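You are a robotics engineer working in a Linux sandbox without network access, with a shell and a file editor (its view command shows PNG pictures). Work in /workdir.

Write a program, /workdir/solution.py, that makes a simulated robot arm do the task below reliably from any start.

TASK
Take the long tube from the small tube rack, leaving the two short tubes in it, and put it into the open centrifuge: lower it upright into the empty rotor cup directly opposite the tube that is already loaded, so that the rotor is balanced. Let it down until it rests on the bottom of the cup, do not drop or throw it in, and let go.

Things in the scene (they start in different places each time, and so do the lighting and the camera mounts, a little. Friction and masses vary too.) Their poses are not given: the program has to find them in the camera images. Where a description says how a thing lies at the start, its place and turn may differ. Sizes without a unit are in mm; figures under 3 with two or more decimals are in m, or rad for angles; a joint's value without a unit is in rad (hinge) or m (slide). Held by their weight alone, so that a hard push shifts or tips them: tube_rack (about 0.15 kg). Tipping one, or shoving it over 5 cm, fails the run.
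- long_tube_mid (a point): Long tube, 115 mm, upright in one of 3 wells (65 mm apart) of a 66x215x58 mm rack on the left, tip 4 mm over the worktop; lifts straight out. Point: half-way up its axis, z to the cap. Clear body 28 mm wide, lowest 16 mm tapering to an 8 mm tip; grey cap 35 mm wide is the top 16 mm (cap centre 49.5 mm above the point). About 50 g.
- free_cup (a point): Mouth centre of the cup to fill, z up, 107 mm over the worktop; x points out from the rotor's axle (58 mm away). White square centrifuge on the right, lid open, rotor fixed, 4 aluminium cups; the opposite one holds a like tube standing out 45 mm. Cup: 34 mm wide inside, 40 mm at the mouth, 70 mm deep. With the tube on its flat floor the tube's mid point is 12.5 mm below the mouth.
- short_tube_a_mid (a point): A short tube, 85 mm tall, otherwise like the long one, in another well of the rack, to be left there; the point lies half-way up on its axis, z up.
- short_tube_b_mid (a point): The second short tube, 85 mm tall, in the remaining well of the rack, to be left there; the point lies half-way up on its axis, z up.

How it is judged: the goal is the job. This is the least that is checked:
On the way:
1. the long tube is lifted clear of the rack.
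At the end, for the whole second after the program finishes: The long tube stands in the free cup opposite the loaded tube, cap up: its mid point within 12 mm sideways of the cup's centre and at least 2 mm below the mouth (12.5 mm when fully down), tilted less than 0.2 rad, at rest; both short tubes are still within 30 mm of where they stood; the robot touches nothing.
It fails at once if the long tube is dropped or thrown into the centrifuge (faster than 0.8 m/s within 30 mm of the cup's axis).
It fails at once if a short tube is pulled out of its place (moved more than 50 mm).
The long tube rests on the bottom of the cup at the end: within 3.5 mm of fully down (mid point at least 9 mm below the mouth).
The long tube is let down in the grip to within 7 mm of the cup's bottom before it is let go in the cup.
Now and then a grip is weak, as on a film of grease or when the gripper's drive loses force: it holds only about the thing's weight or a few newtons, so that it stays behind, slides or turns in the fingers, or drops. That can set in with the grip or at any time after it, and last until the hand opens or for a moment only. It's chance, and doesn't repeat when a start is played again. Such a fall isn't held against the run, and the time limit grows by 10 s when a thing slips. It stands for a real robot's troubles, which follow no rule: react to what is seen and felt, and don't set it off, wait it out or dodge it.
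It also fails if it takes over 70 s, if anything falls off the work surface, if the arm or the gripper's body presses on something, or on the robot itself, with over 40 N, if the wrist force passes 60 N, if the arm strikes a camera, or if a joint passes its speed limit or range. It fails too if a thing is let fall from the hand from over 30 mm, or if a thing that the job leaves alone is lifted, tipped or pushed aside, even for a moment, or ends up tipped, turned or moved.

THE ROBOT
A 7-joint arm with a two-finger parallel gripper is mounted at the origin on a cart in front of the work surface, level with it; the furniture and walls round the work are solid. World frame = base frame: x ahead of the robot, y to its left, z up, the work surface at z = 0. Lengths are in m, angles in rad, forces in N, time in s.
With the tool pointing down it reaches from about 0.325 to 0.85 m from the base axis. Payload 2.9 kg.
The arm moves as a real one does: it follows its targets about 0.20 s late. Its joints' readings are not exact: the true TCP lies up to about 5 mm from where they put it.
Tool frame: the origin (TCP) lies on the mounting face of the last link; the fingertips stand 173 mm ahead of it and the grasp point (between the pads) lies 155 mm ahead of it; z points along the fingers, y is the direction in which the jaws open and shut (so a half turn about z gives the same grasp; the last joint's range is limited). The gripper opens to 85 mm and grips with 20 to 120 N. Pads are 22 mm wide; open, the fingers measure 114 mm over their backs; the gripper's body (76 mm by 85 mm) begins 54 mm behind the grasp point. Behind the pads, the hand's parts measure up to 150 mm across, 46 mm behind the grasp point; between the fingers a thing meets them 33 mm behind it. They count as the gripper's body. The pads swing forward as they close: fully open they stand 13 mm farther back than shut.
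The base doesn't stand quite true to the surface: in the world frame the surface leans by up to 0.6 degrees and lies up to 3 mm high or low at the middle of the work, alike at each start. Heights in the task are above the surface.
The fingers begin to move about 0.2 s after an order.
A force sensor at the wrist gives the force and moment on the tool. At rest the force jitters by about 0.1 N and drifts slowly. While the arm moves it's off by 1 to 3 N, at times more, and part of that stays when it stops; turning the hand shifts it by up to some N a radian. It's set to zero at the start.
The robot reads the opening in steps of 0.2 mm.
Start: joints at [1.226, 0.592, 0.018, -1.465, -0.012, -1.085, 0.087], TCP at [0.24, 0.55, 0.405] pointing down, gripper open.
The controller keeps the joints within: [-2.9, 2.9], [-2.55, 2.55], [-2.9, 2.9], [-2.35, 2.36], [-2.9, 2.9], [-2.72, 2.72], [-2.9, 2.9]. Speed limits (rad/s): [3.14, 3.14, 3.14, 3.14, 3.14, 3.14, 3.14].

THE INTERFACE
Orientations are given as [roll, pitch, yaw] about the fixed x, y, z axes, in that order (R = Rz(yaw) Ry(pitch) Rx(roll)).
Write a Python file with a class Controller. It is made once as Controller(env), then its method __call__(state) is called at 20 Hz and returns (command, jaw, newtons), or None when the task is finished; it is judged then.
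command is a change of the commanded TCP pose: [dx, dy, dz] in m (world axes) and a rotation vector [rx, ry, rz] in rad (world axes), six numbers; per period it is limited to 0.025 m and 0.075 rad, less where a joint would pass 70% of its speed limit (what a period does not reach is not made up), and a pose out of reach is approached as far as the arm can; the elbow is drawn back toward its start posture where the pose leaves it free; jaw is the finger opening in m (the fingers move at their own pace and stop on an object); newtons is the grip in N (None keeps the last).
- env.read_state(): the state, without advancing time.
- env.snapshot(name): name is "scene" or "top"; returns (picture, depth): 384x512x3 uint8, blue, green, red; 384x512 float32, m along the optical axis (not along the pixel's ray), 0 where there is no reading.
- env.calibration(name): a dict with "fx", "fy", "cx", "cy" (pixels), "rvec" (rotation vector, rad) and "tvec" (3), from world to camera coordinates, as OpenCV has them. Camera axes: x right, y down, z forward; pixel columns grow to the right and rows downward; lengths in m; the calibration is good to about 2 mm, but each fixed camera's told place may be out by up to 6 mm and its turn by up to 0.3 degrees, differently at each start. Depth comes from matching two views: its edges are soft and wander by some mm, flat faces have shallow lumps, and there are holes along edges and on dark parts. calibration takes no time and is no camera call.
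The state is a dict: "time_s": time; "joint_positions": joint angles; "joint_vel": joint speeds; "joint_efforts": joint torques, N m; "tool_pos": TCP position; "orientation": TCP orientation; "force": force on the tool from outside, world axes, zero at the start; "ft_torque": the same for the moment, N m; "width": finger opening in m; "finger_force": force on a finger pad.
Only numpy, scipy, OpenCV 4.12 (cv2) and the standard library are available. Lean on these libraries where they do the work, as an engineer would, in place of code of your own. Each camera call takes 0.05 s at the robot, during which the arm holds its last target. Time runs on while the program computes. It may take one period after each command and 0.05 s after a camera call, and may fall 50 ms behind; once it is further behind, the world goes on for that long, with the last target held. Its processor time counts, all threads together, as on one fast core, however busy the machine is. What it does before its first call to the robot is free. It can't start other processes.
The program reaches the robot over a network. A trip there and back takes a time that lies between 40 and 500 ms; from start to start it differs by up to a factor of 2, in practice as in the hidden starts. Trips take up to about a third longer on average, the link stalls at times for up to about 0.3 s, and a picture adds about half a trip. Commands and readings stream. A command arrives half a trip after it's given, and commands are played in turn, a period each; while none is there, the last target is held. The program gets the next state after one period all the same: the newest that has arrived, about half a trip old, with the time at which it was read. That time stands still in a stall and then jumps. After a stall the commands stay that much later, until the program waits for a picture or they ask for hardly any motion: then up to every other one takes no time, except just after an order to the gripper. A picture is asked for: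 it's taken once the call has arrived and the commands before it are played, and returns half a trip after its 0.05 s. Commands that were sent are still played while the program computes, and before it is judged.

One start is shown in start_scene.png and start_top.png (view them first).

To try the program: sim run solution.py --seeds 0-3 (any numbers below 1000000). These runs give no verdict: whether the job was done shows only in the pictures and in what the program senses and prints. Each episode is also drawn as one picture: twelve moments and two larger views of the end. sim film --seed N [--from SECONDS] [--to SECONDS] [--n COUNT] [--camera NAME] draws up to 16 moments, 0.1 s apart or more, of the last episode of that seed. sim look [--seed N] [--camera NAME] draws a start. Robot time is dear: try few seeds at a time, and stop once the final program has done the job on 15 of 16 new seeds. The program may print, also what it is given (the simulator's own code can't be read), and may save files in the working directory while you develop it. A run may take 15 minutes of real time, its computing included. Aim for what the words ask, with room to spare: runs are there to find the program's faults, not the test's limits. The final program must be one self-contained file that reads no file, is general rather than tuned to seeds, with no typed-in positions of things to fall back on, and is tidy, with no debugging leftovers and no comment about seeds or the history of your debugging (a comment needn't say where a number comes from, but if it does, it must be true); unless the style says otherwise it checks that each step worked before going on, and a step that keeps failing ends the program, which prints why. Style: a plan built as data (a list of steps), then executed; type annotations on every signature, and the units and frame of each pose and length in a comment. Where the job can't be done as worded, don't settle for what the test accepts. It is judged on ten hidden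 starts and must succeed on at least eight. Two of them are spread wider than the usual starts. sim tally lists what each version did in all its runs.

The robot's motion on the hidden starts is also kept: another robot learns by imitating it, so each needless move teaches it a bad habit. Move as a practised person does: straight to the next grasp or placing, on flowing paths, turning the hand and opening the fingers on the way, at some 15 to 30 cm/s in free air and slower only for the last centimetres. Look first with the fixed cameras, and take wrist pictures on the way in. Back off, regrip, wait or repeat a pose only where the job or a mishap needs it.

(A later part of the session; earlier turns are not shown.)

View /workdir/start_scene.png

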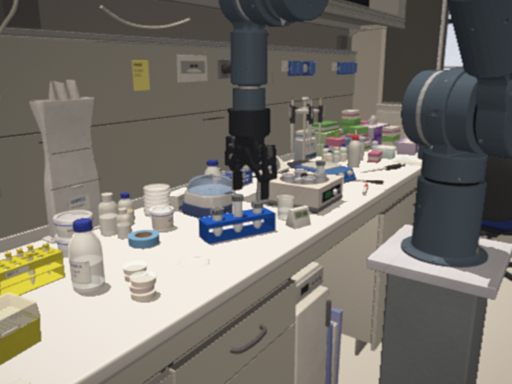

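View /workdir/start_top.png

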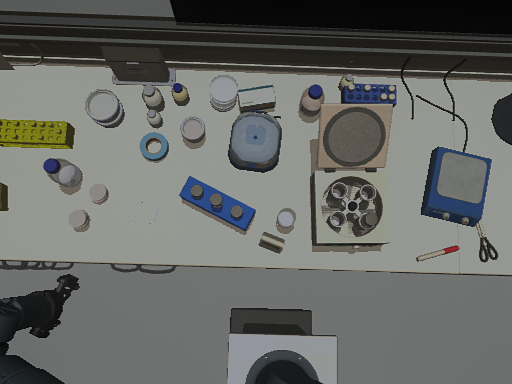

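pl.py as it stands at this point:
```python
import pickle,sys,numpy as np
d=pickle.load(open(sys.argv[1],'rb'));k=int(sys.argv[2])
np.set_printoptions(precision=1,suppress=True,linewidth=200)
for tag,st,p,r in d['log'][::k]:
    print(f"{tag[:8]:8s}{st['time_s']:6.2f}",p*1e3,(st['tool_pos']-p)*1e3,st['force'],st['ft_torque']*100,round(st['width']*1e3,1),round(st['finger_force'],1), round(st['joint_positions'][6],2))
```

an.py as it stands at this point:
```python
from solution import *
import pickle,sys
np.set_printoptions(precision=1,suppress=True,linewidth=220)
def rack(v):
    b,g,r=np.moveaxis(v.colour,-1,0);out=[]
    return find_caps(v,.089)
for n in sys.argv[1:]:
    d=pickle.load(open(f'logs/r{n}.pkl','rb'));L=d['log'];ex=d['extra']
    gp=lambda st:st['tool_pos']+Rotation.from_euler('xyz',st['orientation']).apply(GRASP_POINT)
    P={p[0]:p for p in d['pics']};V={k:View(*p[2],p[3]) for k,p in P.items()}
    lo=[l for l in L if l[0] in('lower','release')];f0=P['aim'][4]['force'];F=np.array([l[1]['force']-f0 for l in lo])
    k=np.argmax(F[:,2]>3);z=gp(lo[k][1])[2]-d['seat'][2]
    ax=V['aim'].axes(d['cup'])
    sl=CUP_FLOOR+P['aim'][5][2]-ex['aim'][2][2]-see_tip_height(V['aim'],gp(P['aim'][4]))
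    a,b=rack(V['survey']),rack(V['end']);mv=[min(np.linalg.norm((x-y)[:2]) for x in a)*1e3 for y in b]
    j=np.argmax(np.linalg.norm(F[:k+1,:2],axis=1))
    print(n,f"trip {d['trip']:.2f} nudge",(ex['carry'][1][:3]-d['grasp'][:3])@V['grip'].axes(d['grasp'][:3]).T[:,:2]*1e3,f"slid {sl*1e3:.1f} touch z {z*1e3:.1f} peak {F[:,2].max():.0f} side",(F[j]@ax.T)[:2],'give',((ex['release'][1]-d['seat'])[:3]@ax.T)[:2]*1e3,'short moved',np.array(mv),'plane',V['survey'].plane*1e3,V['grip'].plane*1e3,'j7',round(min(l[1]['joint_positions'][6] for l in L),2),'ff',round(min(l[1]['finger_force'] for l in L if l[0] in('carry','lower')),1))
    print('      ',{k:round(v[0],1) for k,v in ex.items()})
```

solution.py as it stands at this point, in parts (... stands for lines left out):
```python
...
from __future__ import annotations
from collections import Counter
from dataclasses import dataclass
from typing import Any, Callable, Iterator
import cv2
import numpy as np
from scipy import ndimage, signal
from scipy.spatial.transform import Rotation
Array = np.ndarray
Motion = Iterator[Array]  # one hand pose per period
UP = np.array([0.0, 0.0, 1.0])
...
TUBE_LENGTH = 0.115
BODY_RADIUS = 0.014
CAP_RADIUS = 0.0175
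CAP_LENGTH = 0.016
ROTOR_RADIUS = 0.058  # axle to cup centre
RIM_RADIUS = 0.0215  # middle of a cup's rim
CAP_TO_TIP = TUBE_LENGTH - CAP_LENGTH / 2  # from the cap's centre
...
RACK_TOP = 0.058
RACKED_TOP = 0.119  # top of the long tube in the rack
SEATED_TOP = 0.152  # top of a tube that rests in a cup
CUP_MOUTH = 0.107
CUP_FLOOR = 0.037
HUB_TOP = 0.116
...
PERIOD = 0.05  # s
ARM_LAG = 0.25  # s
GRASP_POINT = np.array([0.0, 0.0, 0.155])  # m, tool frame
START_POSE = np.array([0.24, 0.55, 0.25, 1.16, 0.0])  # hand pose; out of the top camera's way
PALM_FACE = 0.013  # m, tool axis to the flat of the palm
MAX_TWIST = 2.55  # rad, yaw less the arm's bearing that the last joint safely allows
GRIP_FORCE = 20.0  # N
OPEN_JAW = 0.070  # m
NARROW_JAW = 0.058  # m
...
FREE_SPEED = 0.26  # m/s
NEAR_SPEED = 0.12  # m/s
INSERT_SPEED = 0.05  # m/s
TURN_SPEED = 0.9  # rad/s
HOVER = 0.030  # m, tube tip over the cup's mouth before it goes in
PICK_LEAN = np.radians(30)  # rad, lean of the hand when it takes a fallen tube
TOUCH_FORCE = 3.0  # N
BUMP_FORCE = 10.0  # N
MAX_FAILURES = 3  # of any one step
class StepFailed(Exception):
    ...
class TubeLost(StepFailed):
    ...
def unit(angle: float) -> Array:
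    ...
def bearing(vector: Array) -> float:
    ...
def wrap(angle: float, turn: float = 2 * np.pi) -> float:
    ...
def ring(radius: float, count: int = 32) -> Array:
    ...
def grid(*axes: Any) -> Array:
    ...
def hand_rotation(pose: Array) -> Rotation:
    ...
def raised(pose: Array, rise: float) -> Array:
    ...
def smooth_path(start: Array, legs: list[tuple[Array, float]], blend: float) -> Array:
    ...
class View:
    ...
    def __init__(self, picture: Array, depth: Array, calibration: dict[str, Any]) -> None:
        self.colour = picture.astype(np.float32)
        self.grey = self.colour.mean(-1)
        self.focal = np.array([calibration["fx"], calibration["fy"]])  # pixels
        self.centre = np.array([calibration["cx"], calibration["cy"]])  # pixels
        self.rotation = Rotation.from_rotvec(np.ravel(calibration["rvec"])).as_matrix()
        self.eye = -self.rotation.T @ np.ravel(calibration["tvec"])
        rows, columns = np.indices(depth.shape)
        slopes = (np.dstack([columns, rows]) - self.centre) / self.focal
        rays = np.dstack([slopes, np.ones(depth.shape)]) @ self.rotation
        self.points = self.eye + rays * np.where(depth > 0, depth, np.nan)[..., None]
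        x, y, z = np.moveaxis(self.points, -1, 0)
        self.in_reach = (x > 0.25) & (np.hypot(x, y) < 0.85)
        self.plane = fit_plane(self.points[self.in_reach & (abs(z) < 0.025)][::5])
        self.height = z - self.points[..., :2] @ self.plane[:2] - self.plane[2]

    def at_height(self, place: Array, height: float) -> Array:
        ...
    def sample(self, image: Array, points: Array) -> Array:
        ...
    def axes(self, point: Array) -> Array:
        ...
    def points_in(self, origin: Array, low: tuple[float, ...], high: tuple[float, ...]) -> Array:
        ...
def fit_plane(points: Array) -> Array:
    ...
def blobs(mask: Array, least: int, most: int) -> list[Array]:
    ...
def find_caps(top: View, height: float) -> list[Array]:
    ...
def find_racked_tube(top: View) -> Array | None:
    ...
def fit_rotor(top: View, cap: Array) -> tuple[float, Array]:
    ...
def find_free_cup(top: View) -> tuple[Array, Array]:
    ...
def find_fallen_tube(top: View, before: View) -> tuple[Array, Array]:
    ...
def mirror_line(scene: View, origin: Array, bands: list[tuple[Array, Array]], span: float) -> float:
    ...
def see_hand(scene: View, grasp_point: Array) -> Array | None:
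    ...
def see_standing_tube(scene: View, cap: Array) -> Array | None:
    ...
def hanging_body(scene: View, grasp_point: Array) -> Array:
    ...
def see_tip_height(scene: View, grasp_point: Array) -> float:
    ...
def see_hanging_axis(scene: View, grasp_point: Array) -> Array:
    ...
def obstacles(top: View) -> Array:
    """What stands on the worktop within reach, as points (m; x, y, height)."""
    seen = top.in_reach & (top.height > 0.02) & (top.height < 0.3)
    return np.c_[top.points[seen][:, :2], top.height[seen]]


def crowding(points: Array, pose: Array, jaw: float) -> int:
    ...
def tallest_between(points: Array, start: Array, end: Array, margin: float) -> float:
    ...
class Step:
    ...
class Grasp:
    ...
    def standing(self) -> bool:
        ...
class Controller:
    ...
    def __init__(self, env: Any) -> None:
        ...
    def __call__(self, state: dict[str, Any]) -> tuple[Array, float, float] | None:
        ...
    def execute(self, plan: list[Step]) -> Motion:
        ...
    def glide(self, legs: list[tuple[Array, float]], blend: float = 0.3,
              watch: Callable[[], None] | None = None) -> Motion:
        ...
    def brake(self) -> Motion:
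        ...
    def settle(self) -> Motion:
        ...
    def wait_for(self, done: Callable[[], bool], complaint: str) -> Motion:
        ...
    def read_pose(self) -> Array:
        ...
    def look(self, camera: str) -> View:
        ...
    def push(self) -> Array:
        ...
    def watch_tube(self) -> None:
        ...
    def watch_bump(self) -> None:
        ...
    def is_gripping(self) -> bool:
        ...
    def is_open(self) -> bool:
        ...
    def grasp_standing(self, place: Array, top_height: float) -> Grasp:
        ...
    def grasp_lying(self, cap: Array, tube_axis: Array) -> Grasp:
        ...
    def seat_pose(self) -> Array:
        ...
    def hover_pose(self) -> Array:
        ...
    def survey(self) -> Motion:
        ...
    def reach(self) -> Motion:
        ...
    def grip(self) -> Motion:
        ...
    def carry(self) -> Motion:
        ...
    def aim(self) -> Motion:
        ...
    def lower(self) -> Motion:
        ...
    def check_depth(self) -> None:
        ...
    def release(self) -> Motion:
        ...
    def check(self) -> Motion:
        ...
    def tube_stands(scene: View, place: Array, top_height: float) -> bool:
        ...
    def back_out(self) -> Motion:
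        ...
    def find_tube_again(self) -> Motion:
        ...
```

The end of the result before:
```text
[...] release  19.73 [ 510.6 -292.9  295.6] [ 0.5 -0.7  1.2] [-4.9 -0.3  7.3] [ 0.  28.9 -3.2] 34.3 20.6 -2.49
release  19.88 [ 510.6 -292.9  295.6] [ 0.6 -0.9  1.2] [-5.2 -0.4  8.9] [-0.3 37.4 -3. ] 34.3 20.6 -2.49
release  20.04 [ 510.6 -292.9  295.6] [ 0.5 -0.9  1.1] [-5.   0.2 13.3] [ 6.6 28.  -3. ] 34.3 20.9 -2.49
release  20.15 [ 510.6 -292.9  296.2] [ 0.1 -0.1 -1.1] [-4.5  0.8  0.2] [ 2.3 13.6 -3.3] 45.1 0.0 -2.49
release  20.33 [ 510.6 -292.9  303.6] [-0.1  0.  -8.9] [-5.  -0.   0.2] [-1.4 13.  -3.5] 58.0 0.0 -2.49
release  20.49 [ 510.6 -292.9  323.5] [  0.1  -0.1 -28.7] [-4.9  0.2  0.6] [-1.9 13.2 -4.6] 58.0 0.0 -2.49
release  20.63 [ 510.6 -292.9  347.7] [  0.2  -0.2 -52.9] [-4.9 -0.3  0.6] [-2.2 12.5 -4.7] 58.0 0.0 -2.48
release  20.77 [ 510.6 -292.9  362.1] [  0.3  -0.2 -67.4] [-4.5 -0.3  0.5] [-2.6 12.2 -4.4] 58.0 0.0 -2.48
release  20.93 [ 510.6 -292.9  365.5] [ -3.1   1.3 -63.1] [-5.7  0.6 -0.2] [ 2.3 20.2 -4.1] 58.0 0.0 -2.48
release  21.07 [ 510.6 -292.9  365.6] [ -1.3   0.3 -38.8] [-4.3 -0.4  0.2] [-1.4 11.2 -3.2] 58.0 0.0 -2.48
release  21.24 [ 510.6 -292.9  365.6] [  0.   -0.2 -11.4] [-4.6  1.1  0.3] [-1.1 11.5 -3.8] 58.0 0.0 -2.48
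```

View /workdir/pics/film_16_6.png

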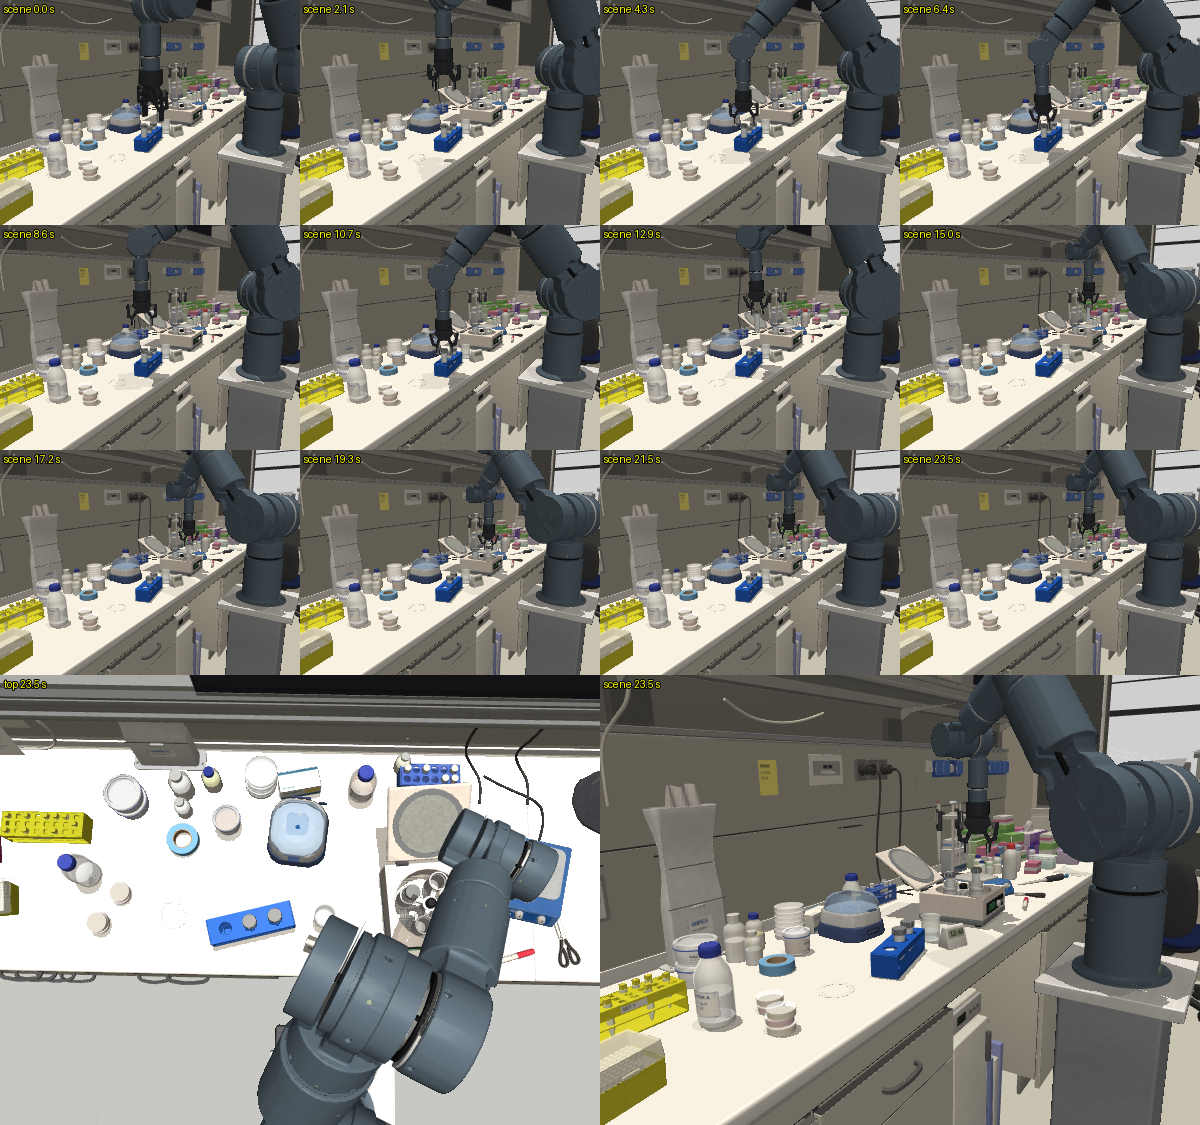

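```bash
cd /workdir; python3 - <<'E'
s=open('solution.py').read()
s=s.replace('''        self.plane = fit_plane(self.points[self.in_reach & (abs(z) < 0.025)][::5])
''','''        level = abs(np.roll(z, 3, axis=0) - np.roll(z, -3, axis=0)) < 0.006
        self.plane = fit_plane(self.points[self.in_reach & level & (abs(z) < 0.025)][::3])
''')
s=s.replace('''    seen = top.in_reach & (top.height > 0.02) & (top.height < 0.3)
''','''    own_hand = np.linalg.norm(top.points[..., :2] - START_POSE[:2], axis=-1) < 0.1
    seen = top.in_reach & ~own_hand & (top.height > 0.02) & (top.height < 0.3)
''')
open('solution.py','w').write(s)
E
cat > an2.py <<'E'
from solution import *
import pickle,sys
np.set_printoptions(precision=1,suppress=True,linewidth=220)
rows=[]
for n in sys.argv[1:]:
    d=pickle.load(open(f'logs/r{n}.pkl','rb'));L=d['log'];ex=d['extra']
    gp=lambda st:st['tool_pos']+Rotation.from_euler('xyz',st['orientation']).apply(GRASP_POINT)
    P={p[0]:p for p in d['pics']};V={k:View(*p[2],p[3]) for k,p in P.items()}
    v=V['aim'];g=gp(P['aim'][4]);ax=v.axes(d['cup'])
    ob=obstacles(V['survey'])
    print(n,'planes',[V[k].plane*1e3 for k in('survey','grip','aim')],'tallest',tallest_between(ob,START_POSE,d['grasp'],.07),'slid',1e3*(CUP_FLOOR+P['aim'][5][2]-ex['aim'][2][2]-see_tip_height(v,g)))
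    ms=[]
    for k in('survey','end'):
        w=V[k];b,_,r=np.moveaxis(w.colour,-1,0);m=(b>1.5*r+5)&(np.linalg.norm(w.eye[:2]+(w.points-w.eye)[...,:2]-d['grasp'][:2],axis=-1)<.19)
        m=cv2.morphologyEx(m.astype('u1'),cv2.MORPH_CLOSE,np.ones((3,3)));lab,_=ndimage.label(m);m=ndimage.binary_fill_holes(lab==np.argmax(np.bincount(lab[m>0])))
        ms.append(np.r_[ndimage.center_of_mass(m),m.sum()/100])
    print('   rack moved mm',(ms[1]-ms[0])*2.9)
    body=hanging_body(v,g);c=g+np.median(body[:,:2],0)@ax[:2]+ax[1]*.014
    ne=BODY_RADIUS+np.array([-.0005,0,.0005])
    up=(c-d['cup'])@ax[0]+mirror_line(v,c,[(ne,np.arange(-.05,-.022,.001))],.007)
    lo=(c-d['cup'])@ax[0]+mirror_line(v,c,[(ne,np.arange(-.09,-.055,.001))],.008)
    hd=(see_hand(v,g)-d['cup'])@ax.T
    r1=(see_standing_tube(V['grip'],d['grasp'][:3])-d['grasp'][:3])@V['grip'].axes(d['grasp'][:3]).T
    r2=see_standing_tube(v,d['loaded']-UP*.008);r2=(r2-d['loaded'])@ax.T if r2 is not None else np.full(3,np.nan)
    print('   hand',hd[:2]*1e3,'tube up/lo',np.array([up,lo])*1e3,'tube rng',round((c-d['cup'])@ax[1]*1e3,1),'racked',r1[:2]*1e3,'loaded',r2[:2]*1e3,'give',((ex['release'][1]-d['seat'])[:3]@ax.T)[:2]*1e3)
    r=[]
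    for k,ce in(('grip',d['grasp'][:3]),('aim',d['cup']+UP*.06)):
        w=V[k];gg=np.arange(.13,-.09,-.0005);u=np.arange(.075,-.075,-.0005)
        r.append(w.sample(P[k][2][0],ce+gg[:,None,None]*UP+u[None,:,None]*w.axes(ce)[0]))
    rows.append(np.vstack(r))
cv2.imwrite('a.png',np.hstack(rows))
E
python3 an2.py 5376 5024 4624 5685 5464 4517; for n in 5685 4624; do python3 pl.py logs/r$n.pkl 3 | cut -c1-130 | grep -E '^(lower|rel)' | head -36; done
```

View /workdir/a.png

```text
5376 planes [array([-1.4,  5.8,  7.7]), array([-1.5,  8.6, -6.5]), array([-0.3,  7.7, -6.4])] tallest 0.12059189507269198 slid -2.729684207110672
   rack moved mm [2.3 2.2 0.5]
   hand [-6.2 -5.1] tube up/lo [-4.5 -8.5] tube rng -5.3 racked [-2.9 -4.9] loaded [-2.8 -6.3] give [4.8 2.8]
5024 planes [array([-3.4, -0.4,  9.2]), array([-1.4,  0. ,  5.5]), array([-0.8, -0. ,  5.1])] tallest 0.1214769002054656 slid -0.7932648137058962
   rack moved mm [1.7 0.2 0.8]
   hand [ 6.3 -0.1] tube up/lo [5.9 3.4] tube rng 2.8 racked [ 7.1 -3.8] loaded [ 4.2 -3.5] give [1.8 3.4]
4624 planes [array([-5. ,  3.8,  2. ]), array([-0.7,  4.4,  2.6]), array([-0.5,  4.3,  2.4])] tallest 0.12080215575129788 slid -5.380139345163321
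   rack moved mm [2.7 2.1 0. ]
   hand [-3.1  3.4] tube up/lo [6.  4.5] tube rng 1.5 racked [4.5 4.1] loaded [ 6.6 15.6] give [5.5 2. ]
5685 planes [array([-3.7,  2.9, -0.7]), array([-1.6,  2.4,  2.8]), array([-0.3,  2.5,  2.4])] tallest 0.12060712844411381 slid -1.8517578630358467
   rack moved mm [2.7 1.5 0.1]
   hand [6.5 2.7] tube up/lo [6.1 9.1] tube rng 4.5 racked [6.1 6.7] loaded [8.9 8.4] give [3.4 2.1]
5464 planes [array([-0.5,  0.5,  2.8]), array([0.2, 5.2, 4.2]), array([-0.7,  4. ,  5.5])] tallest 0.12112041639233125 slid -2.456866549780612
   rack moved mm [2.5 2.3 0.3]
   hand [ 4.6 -2.3] tube up/lo [3.7 3.7] tube rng -1.6 racked [ 3.5 -0.7] loaded [ 9.5 -0.9] give [0.7 0.7]
4517 planes [array([ 4.4,  4.4, -1.2]), array([-2.2,  5.3, -2.3]), array([-3. ,  4.9, -1.7])] tallest 0.12271300046785949 slid -3.4555625757153043
   rack moved mm [ 1.5  0.6 -0.2]
   hand [-5.8  1.1] tube up/lo [ -9.5 -10.5] tube rng 0.1 racked [-5.2  1. ] loaded [-5.9 -3.5] give [ 0. -0.]
lower    10.55 [ 458.2 -275.9  395.6] [ 1.1 -0.5  3.8] [-1.9 -1.9 -0.5] [-13.5  10.   -2.2] 34.1 22.4 -2.54
lower    10.68 [ 458.2 -275.9  381.6] [ 1.2 -0.6 17.8] [-1.9 -2.1 -0.7] [-13.6  10.   -2.2] 34.1 22.4 -2.54
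lower    10.85 [ 458.2 -275.9  369.6] [ 1.3 -0.7 29.7] [-1.8 -1.9 -0.4] [-13.3  11.1  -3.1] 34.1 22.4 -2.54
lower    11.00 [ 458.2 -275.9  361.9] [ 0.9 -0.5 35.6] [-1.8 -1.9 -0.2] [-13.3  10.8  -2.2] 34.1 22.4 -2.54
lower    11.14 [ 458.2 -275.9  354.4] [ 0.5 -0.4 34.9] [-0.7 -1.1 -0.6] [-13.7  10.   -2.5] 34.1 22.4 -2.54
lower    11.30 [ 458.2 -275.9  346.9] [ 0.2 -0.3 28.6] [-2.3 -1.1 -1.2] [-13.1   9.8  -1.9] 34.1 22.4 -2.54
lower    11.45 [ 458.2 -275.9  339.4] [ 0.2 -0.3 26.4] [-2.5 -1.8 -0.3] [-15.5  10.2  -1.3] 34.1 22.4 -2.54
lower    11.59 [ 458.2 -275.9  331.9] [ 0.3 -0.3 27.1] [-1.2 -1.4 -0.2] [-12.9  10.   -2. ] 34.1 22.4 -2.54
lower    11.73 [ 458.2 -275.9  324.4] [ 0.6 -0.3 27.8] [-1.  -2.5 -0.3] [-25.1 -18.2  -3. ] 34.1 22.5 -2.54
lower    11.88 [ 458.2 -275.9  316.9] [ 0.8 -0.3 27.8] [ 0.8 -3.5  1.3] [-29.8 -64.9  -2.4] 34.1 22.6 -2.54
lower    12.05 [ 458.2 -275.9  309.4] [ 1.  -0.1 27.1] [ 2.5 -1.8  0.5] [ -16.4 -103.5   -2.6] 34.1 22.7 -2.54
lower    12.20 [ 458.2 -275.9  303.4] [ 0.8 -0.  25.6] [ 3.1 -2.4  1.3] [ -11.5 -112.8   -2.2] 34.1 22.9 -2.54
lower    12.34 [ 458.2 -275.9  302. ] [ 0.8  0.  19.9] [ 3.2 -1.6  1.3] [  -9.8 -133.7   -3.4] 34.1 22.9 -2.54
lower    12.50 [ 458.8 -276.   301.7] [ 0.4 -0.  12.3] [ 4.2 -2.1  1. ] [ -12.9 -143.4   -3.3] 34.1 22.9 -2.54
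lower    12.65 [ 459.4 -276.   301.4] [-0.1  0.   5.5] [ 4.7 -2.8  0.7] [ -19.3 -149.5   -1.6] 34.1 22.9 -2.54
lower    12.81 [ 460.  -276.1  301.1] [-0.7  0.2  1.4] [ 4.6 -2.4  1.1] [ -24.9 -147.3   -2.3] 34.1 23.0 -2.54
lower    12.96 [ 460.6 -276.1  300.8] [-1.   0.1  0.7] [ 4.2 -2.8  0.8] [ -22.3 -135.2   -2.7] 34.1 23.0 -2.53
lower    13.09 [ 461.2 -276.2  300.5] [-1.5  0.1  0.6] [ 3.5 -2.5  0.7] [ -29.5 -118.    -2.3] 34.1 22.9 -2.53
lower    13.20 [ 461.8 -276.3  300.2] [-1.9  0.2  0.6] [ 3.2 -2.7  0.1] [ -32.5 -110.5   -2.4] 34.1 22.9 -2.53
release  13.40 [ 462.2 -276.4  300. ] [-2.   0.2  0.3] [ 2.4 -2.7  2.8] [-28.3 -95.7  -1.9] 34.1 23.0 -2.53
release  13.55 [ 462.2 -276.4  300. ] [-1.8  0.1  0.2] [ 1.2 -2.5  6.7] [-22.  -73.4  -1.9] 34.1 23.3 -2.53
release  13.69 [ 462.2 -276.4  300. ] [-1.6 -0.   0.2] [ 0.4 -2.5 11.2] [-14.9 -59.   -2.7] 34.1 23.6 -2.52
release  13.83 [ 462.2 -276.4  300. ] [-1.4 -0.2  0.1] [ 0.2 -2.2 15.8] [-11.  -49.   -1.6] 34.1 23.9 -2.52
release  14.00 [ 462.2 -276.4  300.1] [-2.2  0.5 -1.9] [-2.5 -1.5 -0.3] [-9.9 16.6 -0.8] 45.0 0.0 -2.52
release  14.15 [ 462.2 -276.4  304.2] [-1.6  0.6 -6.1] [-2.  -2.2  0. ] [-14.7  10.   -2.4] 58.0 0.0 -2.52
release  14.30 [ 462.2 -276.4  320. ] [ -1.5   0.4 -21.7] [-1.7 -2.  -0.1] [-13.4  10.3  -1.6] 58.0 0.0 -2.52
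release  14.44 [ 462.2 -276.4  344.5] [ -1.2   0.5 -46.3] [-1.7 -2.2 -0.1] [-14.4  10.4  -1.8] 58.0 0.0 -2.52
release  14.60 [ 462.2 -276.4  363.1] [ -1.1   0.3 -64.9] [-2.  -2.2 -0.1] [-14.5  10.2  -3. ] 58.0 0.0 -2.52
release  14.75 [ 462.2 -276.4  369.5] [  0.   -0.2 -66.4] [-1.5 -1.4 -1. ] [-16.   10.3  -1.9] 58.0 0.0 -2.52
release  14.88 [ 462.2 -276.4  370. ] [  0.2  -0.3 -47.5] [-2.2 -2.7 -0.3] [-13.2  10.5  -1.8] 58.0 0.0 -2.51
release  15.03 [ 462.2 -276.4  370. ] [  1.   -0.8 -23.4] [-1.1 -0.9  0.7] [-15.4  10.3  -1.1] 58.0 0.0 -2.51
lower    10.77 [ 533.2 -126.2  395.6] [ 0.  -0.   3.2] [ 4.5 -1.9 -0.7] [ -5.8 -14.8  -0.5] 34.3 20.1 -2.49
lower    10.91 [ 533.2 -126.2  381.6] [ 0.1 -0.  17.1] [ 4.4 -1.7 -0.7] [ -6.  -14.   -0.8] 34.3 20.1 -2.49
lower    11.03 [ 533.2 -126.2  369.6] [ 0.1  0.  29. ] [ 4.5 -1.6 -0.7] [ -5.5 -14.3  -1. ] 34.3 20.1 -2.49
lower    11.20 [ 533.2 -126.2  361.9] [ 0.4  0.1 36.6] [ 4.5 -1.7 -0.8] [ -6.  -14.1  -0.6] 34.3 20.1 -2.49
lower    11.36 [ 533.2 -126.2  354.4] [ 1.8 -0.1 42.7] [ 3.6 -1.6 -0.4] [ -6.  -11.4  -0.7] 34.3 20.1 -2.49
lower    11.52 [ 533.2 -126.2  346.9] [ 3.2 -0.5 40. ] [ 5.2 -1.2 -1.6] [ -7.2 -16.3  -0.5] 34.3 20.1 -2.49
lower    11.66 [ 533.2 -126.2  339.4] [ 1.  -0.4 33.3] [ 5.4 -0.9 -1.2] [ -5.7 -13.4  -0.7] 34.3 20.1 -2.49
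lower    11.81 [ 533.2 -126.2  331.9] [ 0.8 -0.5 32.1] [ 5.  -1.7 -0.1] [ -5.8 -15.   -0.9] 34.3 20.1 -2.49
lower    11.97 [ 533.2 -126.2  324.4] [ 0.6 -0.6 31.7] [ 5.9 -1.7 -0.4] [ -5.8 -14.6  -1. ] 34.3 20.1 -2.49
lower    12.11 [ 533.2 -126.2  316.9] [ 0.7 -0.7 32.5] [ 5.9 -2.3 -0.2] [-11.  -40.2   0.4] 34.3 20.2 -2.49
lower    12.28 [ 533.2 -126.2  309.4] [ 1.1 -0.2 31.6] [ 8.1 -0.5  0.9] [  7.7 -96.8  -0.6] 34.3 20.3 -2.49
lower    12.40 [ 533.2 -126.2  303.4] [ 1.1 -0.  31.2] [ 9.1 -1.3  0.5] [  27.1 -128.1   -0.1] 34.3 20.4 -2.49
lower    12.55 [ 533.2 -126.2  302. ] [ 0.8  0.  24.9] [ 9.5 -0.6  0.1] [  32.1 -134.    -0.8] 34.3 20.5 -2.49
lower    12.67 [ 533.7 -126.   301.7] [ 0.1 -0.2 19.4] [9.4 0.1 0.9] [  33.5 -134.4   -0.5] 34.3 20.7 -2.49
lower    12.86 [ 534.3 -125.8  301.3] [-0.4 -0.5 10.2] [10.1  0.3  0.7] [  33.9 -154.1   -0.3] 34.3 20.7 -2.49
lower    13.01 [ 534.9 -125.7  301. ] [-0.9 -0.6  4. ] [10.9 -0.2  1.3] [  32.4 -158.1   -0. ] 34.3 20.8 -2.5
lower    13.17 [ 535.5 -125.5  300.7] [-1.4 -0.7  1.3] [10.4 -0.4  0.7] [  24.8 -155.4   -0.4] 34.3 20.8 -2.5
lower    13.31 [ 536.1 -125.4  300.3] [-1.8 -0.8  0.8] [ 9.9 -0.4  1.4] [  15.5 -146.3   -0.2] 34.3 20.7 -2.5
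lower    13.47 [ 536.6 -125.3  300. ] [-2.3 -0.8  0.5] [10.2 -1.2  0.8] [   7.6 -134.5    0.9] 34.3 20.7 -2.5
lower    13.61 [ 537.2 -125.2  299.7] [-2.9 -0.7  0.2] [ 9.9 -1.2  0.8] [   3.9 -140.5   -0.2] 34.3 20.7 -2.5
lower    13.75 [ 537.8 -125.1  299.3] [-3.6 -0.6 -0.2] [ 9.7 -1.6  0.8] [   0.6 -135.7    0.4] 34.3 20.8 -2.5
lower    13.92 [ 538.4 -125.1  299. ] [-4.2 -0.4 -0.5] [ 9.4 -1.7  0.8] [  -7.4 -125.9    0.4] 34.3 20.8 -2.49
lower    14.07 [ 539.  -125.1  298.7] [-4.7 -0.2 -0.7] [ 9.1 -2.1  0.5] [ -18.6 -115.7    0.5] 34.3 20.8 -2.49
lower    14.22 [ 539.4 -125.2  298.3] [-3.7 -0.3 -0.2] [ 5.5 -2.2 -0.6] [-16.7 -36.7   0.3] 34.3 20.6 -2.49
lower    14.36 [ 539.4 -125.2  298. ] [-2.5 -0.1  0.2] [ 4.4 -1.9 -0.6] [ -6.9 -14.6  -0.5] 34.3 20.6 -2.49
lower    14.53 [ 539.4 -125.2  297.7] [-1.1  0.1  0.5] [ 4.8 -1.8 -0.3] [ -5.7 -14.7  -0.6] 34.3 20.6 -2.49
lower    14.65 [ 539.4 -125.2  297.3] [-0.5  0.2  0.7] [ 3.9 -2.  -0.3] [-15.3   2.   -1.2] 34.3 20.6 -2.49
lower    14.80 [ 539.4 -125.2  297. ] [-0.1  0.   0.9] [ 4.  -2.2 -0.3] [-11.4   6.6  -1.3] 34.3 20.6 -2.49
lower    14.94 [ 539.4 -125.2  296.7] [-0.   0.1  0.9] [ 3.7 -2.2 -0.5] [-13.3   6.3  -0.4] 34.3 20.6 -2.49
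lower    15.09 [ 539.4 -125.2  296.3] [-0.   0.1  1.1] [ 3.9 -2.5 -0.5] [-13.3   4.4  -1.3] 34.3 20.6 -2.49
lower    15.27 [ 539.4 -125.2  296. ] [0.  0.2 1.1] [ 4.1 -2.1 -0.4] [-12.1   0.5  -2. ] 34.3 20.6 -2.49
lower    15.42 [ 539.4 -125.2  295.7] [0.  0.2 1.1] [ 4.2 -2.2 -0.3] [-10.9  -2.3  -0.8] 34.3 20.6 -2.49
lower    15.57 [ 539.4 -125.2  295.3] [0.  0.3 1.2] [ 4.3 -2.2 -0.5] [-10.1  -6.   -1.4] 34.3 20.6 -2.49
lower    15.71 [ 539.2 -125.3  295. ] [0.5 0.1 1.3] [ 3.  -2.7  0.4] [-22.4  28.4  -1.1] 34.3 20.6 -2.49
release  15.87 [ 539.  -125.4  294.8] [0.9 0.  1.4] [ 2.5 -2.7  3.3] [-28.3  47.7  -1.2] 34.3 20.7 -2.49
release  15.98 [ 539.  -125.4  294.8] [ 1.  -0.6  1.4] [ 2.6 -2.1  5. ] [-9.9 39.1 -0. ] 34.3 20.9 -2.49
```

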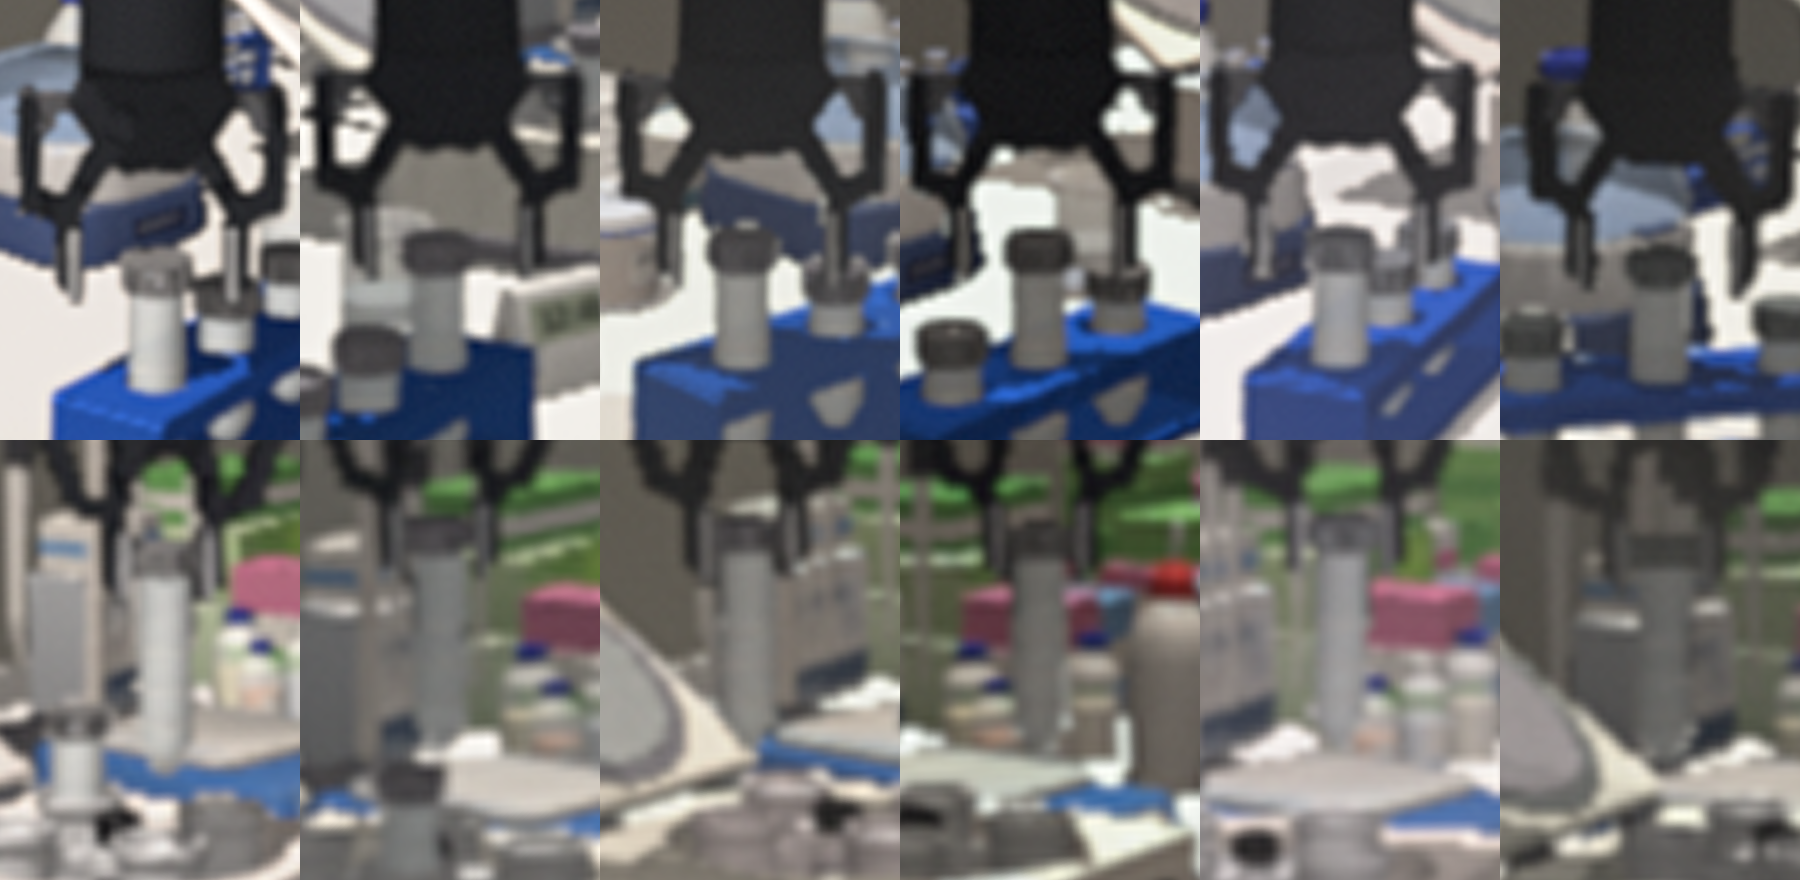

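```bash
cd /workdir; cat > an3.py <<'E'
from solution import *
import pickle,sys,glob
np.set_printoptions(precision=2,suppress=True,linewidth=220)
def shift(a,b,s):
    a,b=[cv2.GaussianBlur(x[s].mean(-1).astype('f4'),(0,0),1) for x in(a,b)]
    return cv2.findTransformECC(a,b,np.eye(2,3,dtype='f4'),cv2.MOTION_TRANSLATION)[1][:,2]
for f in sorted(glob.glob('logs/[er]*.pkl')):
    d=pickle.load(open(f,'rb'))
    T=[p for p in d['pics'] if p[1]=='top'];S=[p for p in d['pics'] if p[1]=='scene']
    print(f,[(round(p[4]['time_s'],1),shift(T[0][2][0],p[2][0],np.s_[75:160,0:230]),shift(T[0][2][0],p[2][0],np.s_[150:265,470:512])) for p in T[1:]],np.abs(T[0][3]['tvec']-T[-1][3]['tvec']).max(),[shift(S[0][2][0],p[2][0],np.s_[200:360,0:160]) for p in S[1:]])
for f in sorted(glob.glob('data/d*.pkl')):
    d=pickle.load(open(f,'rb'));print([shift(d['top'][0][0],p[0],np.s_[75:260,0:500]) for p in d['top'][1:]])
E
python3 an3.py
```

```text
logs/e1865.pkl [(4.7, array([0., 0.], dtype=float32), array([0., 0.], dtype=float32)), (36.7, array([0.02, 0.01], dtype=float32), array([0.04, 0.05], dtype=float32))] 0.0 [array([ 0., -0.], dtype=float32), array([0., 0.], dtype=float32), array([ 0., -0.], dtype=float32), array([ 0., -0.], dtype=float32)]
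logs/e2019.pkl [(4.4, array([ 0.13, -0.72], dtype=float32), array([0.01, 0.01], dtype=float32)), (34.3, array([0.01, 0.  ], dtype=float32), array([0.01, 0.01], dtype=float32))] 0.0 [array([-0.,  0.], dtype=float32), array([-0., -0.], dtype=float32), array([-0.,  0.], dtype=float32), array([0., 0.], dtype=float32)]
logs/e2806.pkl [(3.9, array([ 0.03, -0.05], dtype=float32), array([0.01, 0.01], dtype=float32)), (34.7, array([0.01, 0.02], dtype=float32), array([0.01, 0.02], dtype=float32))] 0.0 [array([0., 0.], dtype=float32), array([-0.,  0.], dtype=float32), array([0., 0.], dtype=float32), array([-0.,  0.], dtype=float32)]
logs/e3909.pkl [(3.4, array([0.01, 0.01], dtype=float32), array([ 0., -0.], dtype=float32)), (34.2, array([0.01, 0.01], dtype=float32), array([0., 0.], dtype=float32))] 0.0 [array([0., 0.], dtype=float32), array([0., 0.], dtype=float32), array([-0.01,  0.  ], dtype=float32), array([-0., -0.], dtype=float32)]
logs/r4517.pkl [(18.0, array([0.01, 0.01], dtype=float32), array([0.01, 0.01], dtype=float32))] 0.0 [array([0., 0.], dtype=float32), array([-0.,  0.], dtype=float32)]
logs/r4624.pkl [(18.8, array([0.01, 0.  ], dtype=float32), array([0.  , 0.02], dtype=float32))] 0.0 [array([-0.  , -0.01], dtype=float32), array([-0.01, -0.01], dtype=float32)]
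logs/r5024.pkl [(18.7, array([0.02, 0.01], dtype=float32), array([0.01, 0.03], dtype=float32))] 0.0 [array([ 0., -0.], dtype=float32), array([0., 0.], dtype=float32)]
logs/r5376.pkl [(16.4, array([0.01, 0.01], dtype=float32), array([ 0., -0.], dtype=float32))] 0.0 [array([-0.01, -0.  ], dtype=float32), array([-0.01, -0.  ], dtype=float32)]
logs/r5464.pkl [(22.1, array([0.01, 0.  ], dtype=float32), array([0.04, 0.1 ], dtype=float32))] 0.0 [array([0., 0.], dtype=float32), array([-0.,  0.], dtype=float32), array([-0.,  0.], dtype=float32), array([0., 0.], dtype=float32)]
logs/r5685.pkl [(16.2, array([0.01, 0.01], dtype=float32), array([0.08, 0.06], dtype=float32))] 0.0 [array([ 0., -0.], dtype=float32), array([ 0., -0.], dtype=float32)]
[array([-0., -0.], dtype=float32), array([ 0., -0.], dtype=float32)]
[array([-0.,  0.], dtype=float32), array([-0.,  0.], dtype=float32)]
[array([-0.,  0.], dtype=float32), array([-0.,  0.], dtype=float32)]
[array([-0., -0.], dtype=float32), array([-0., -0.], dtype=float32)]
[array([0., 0.], dtype=float32), array([-0.,  0.], dtype=float32)]
[array([0., 0.], dtype=float32), array([-0., -0.], dtype=float32)]
```

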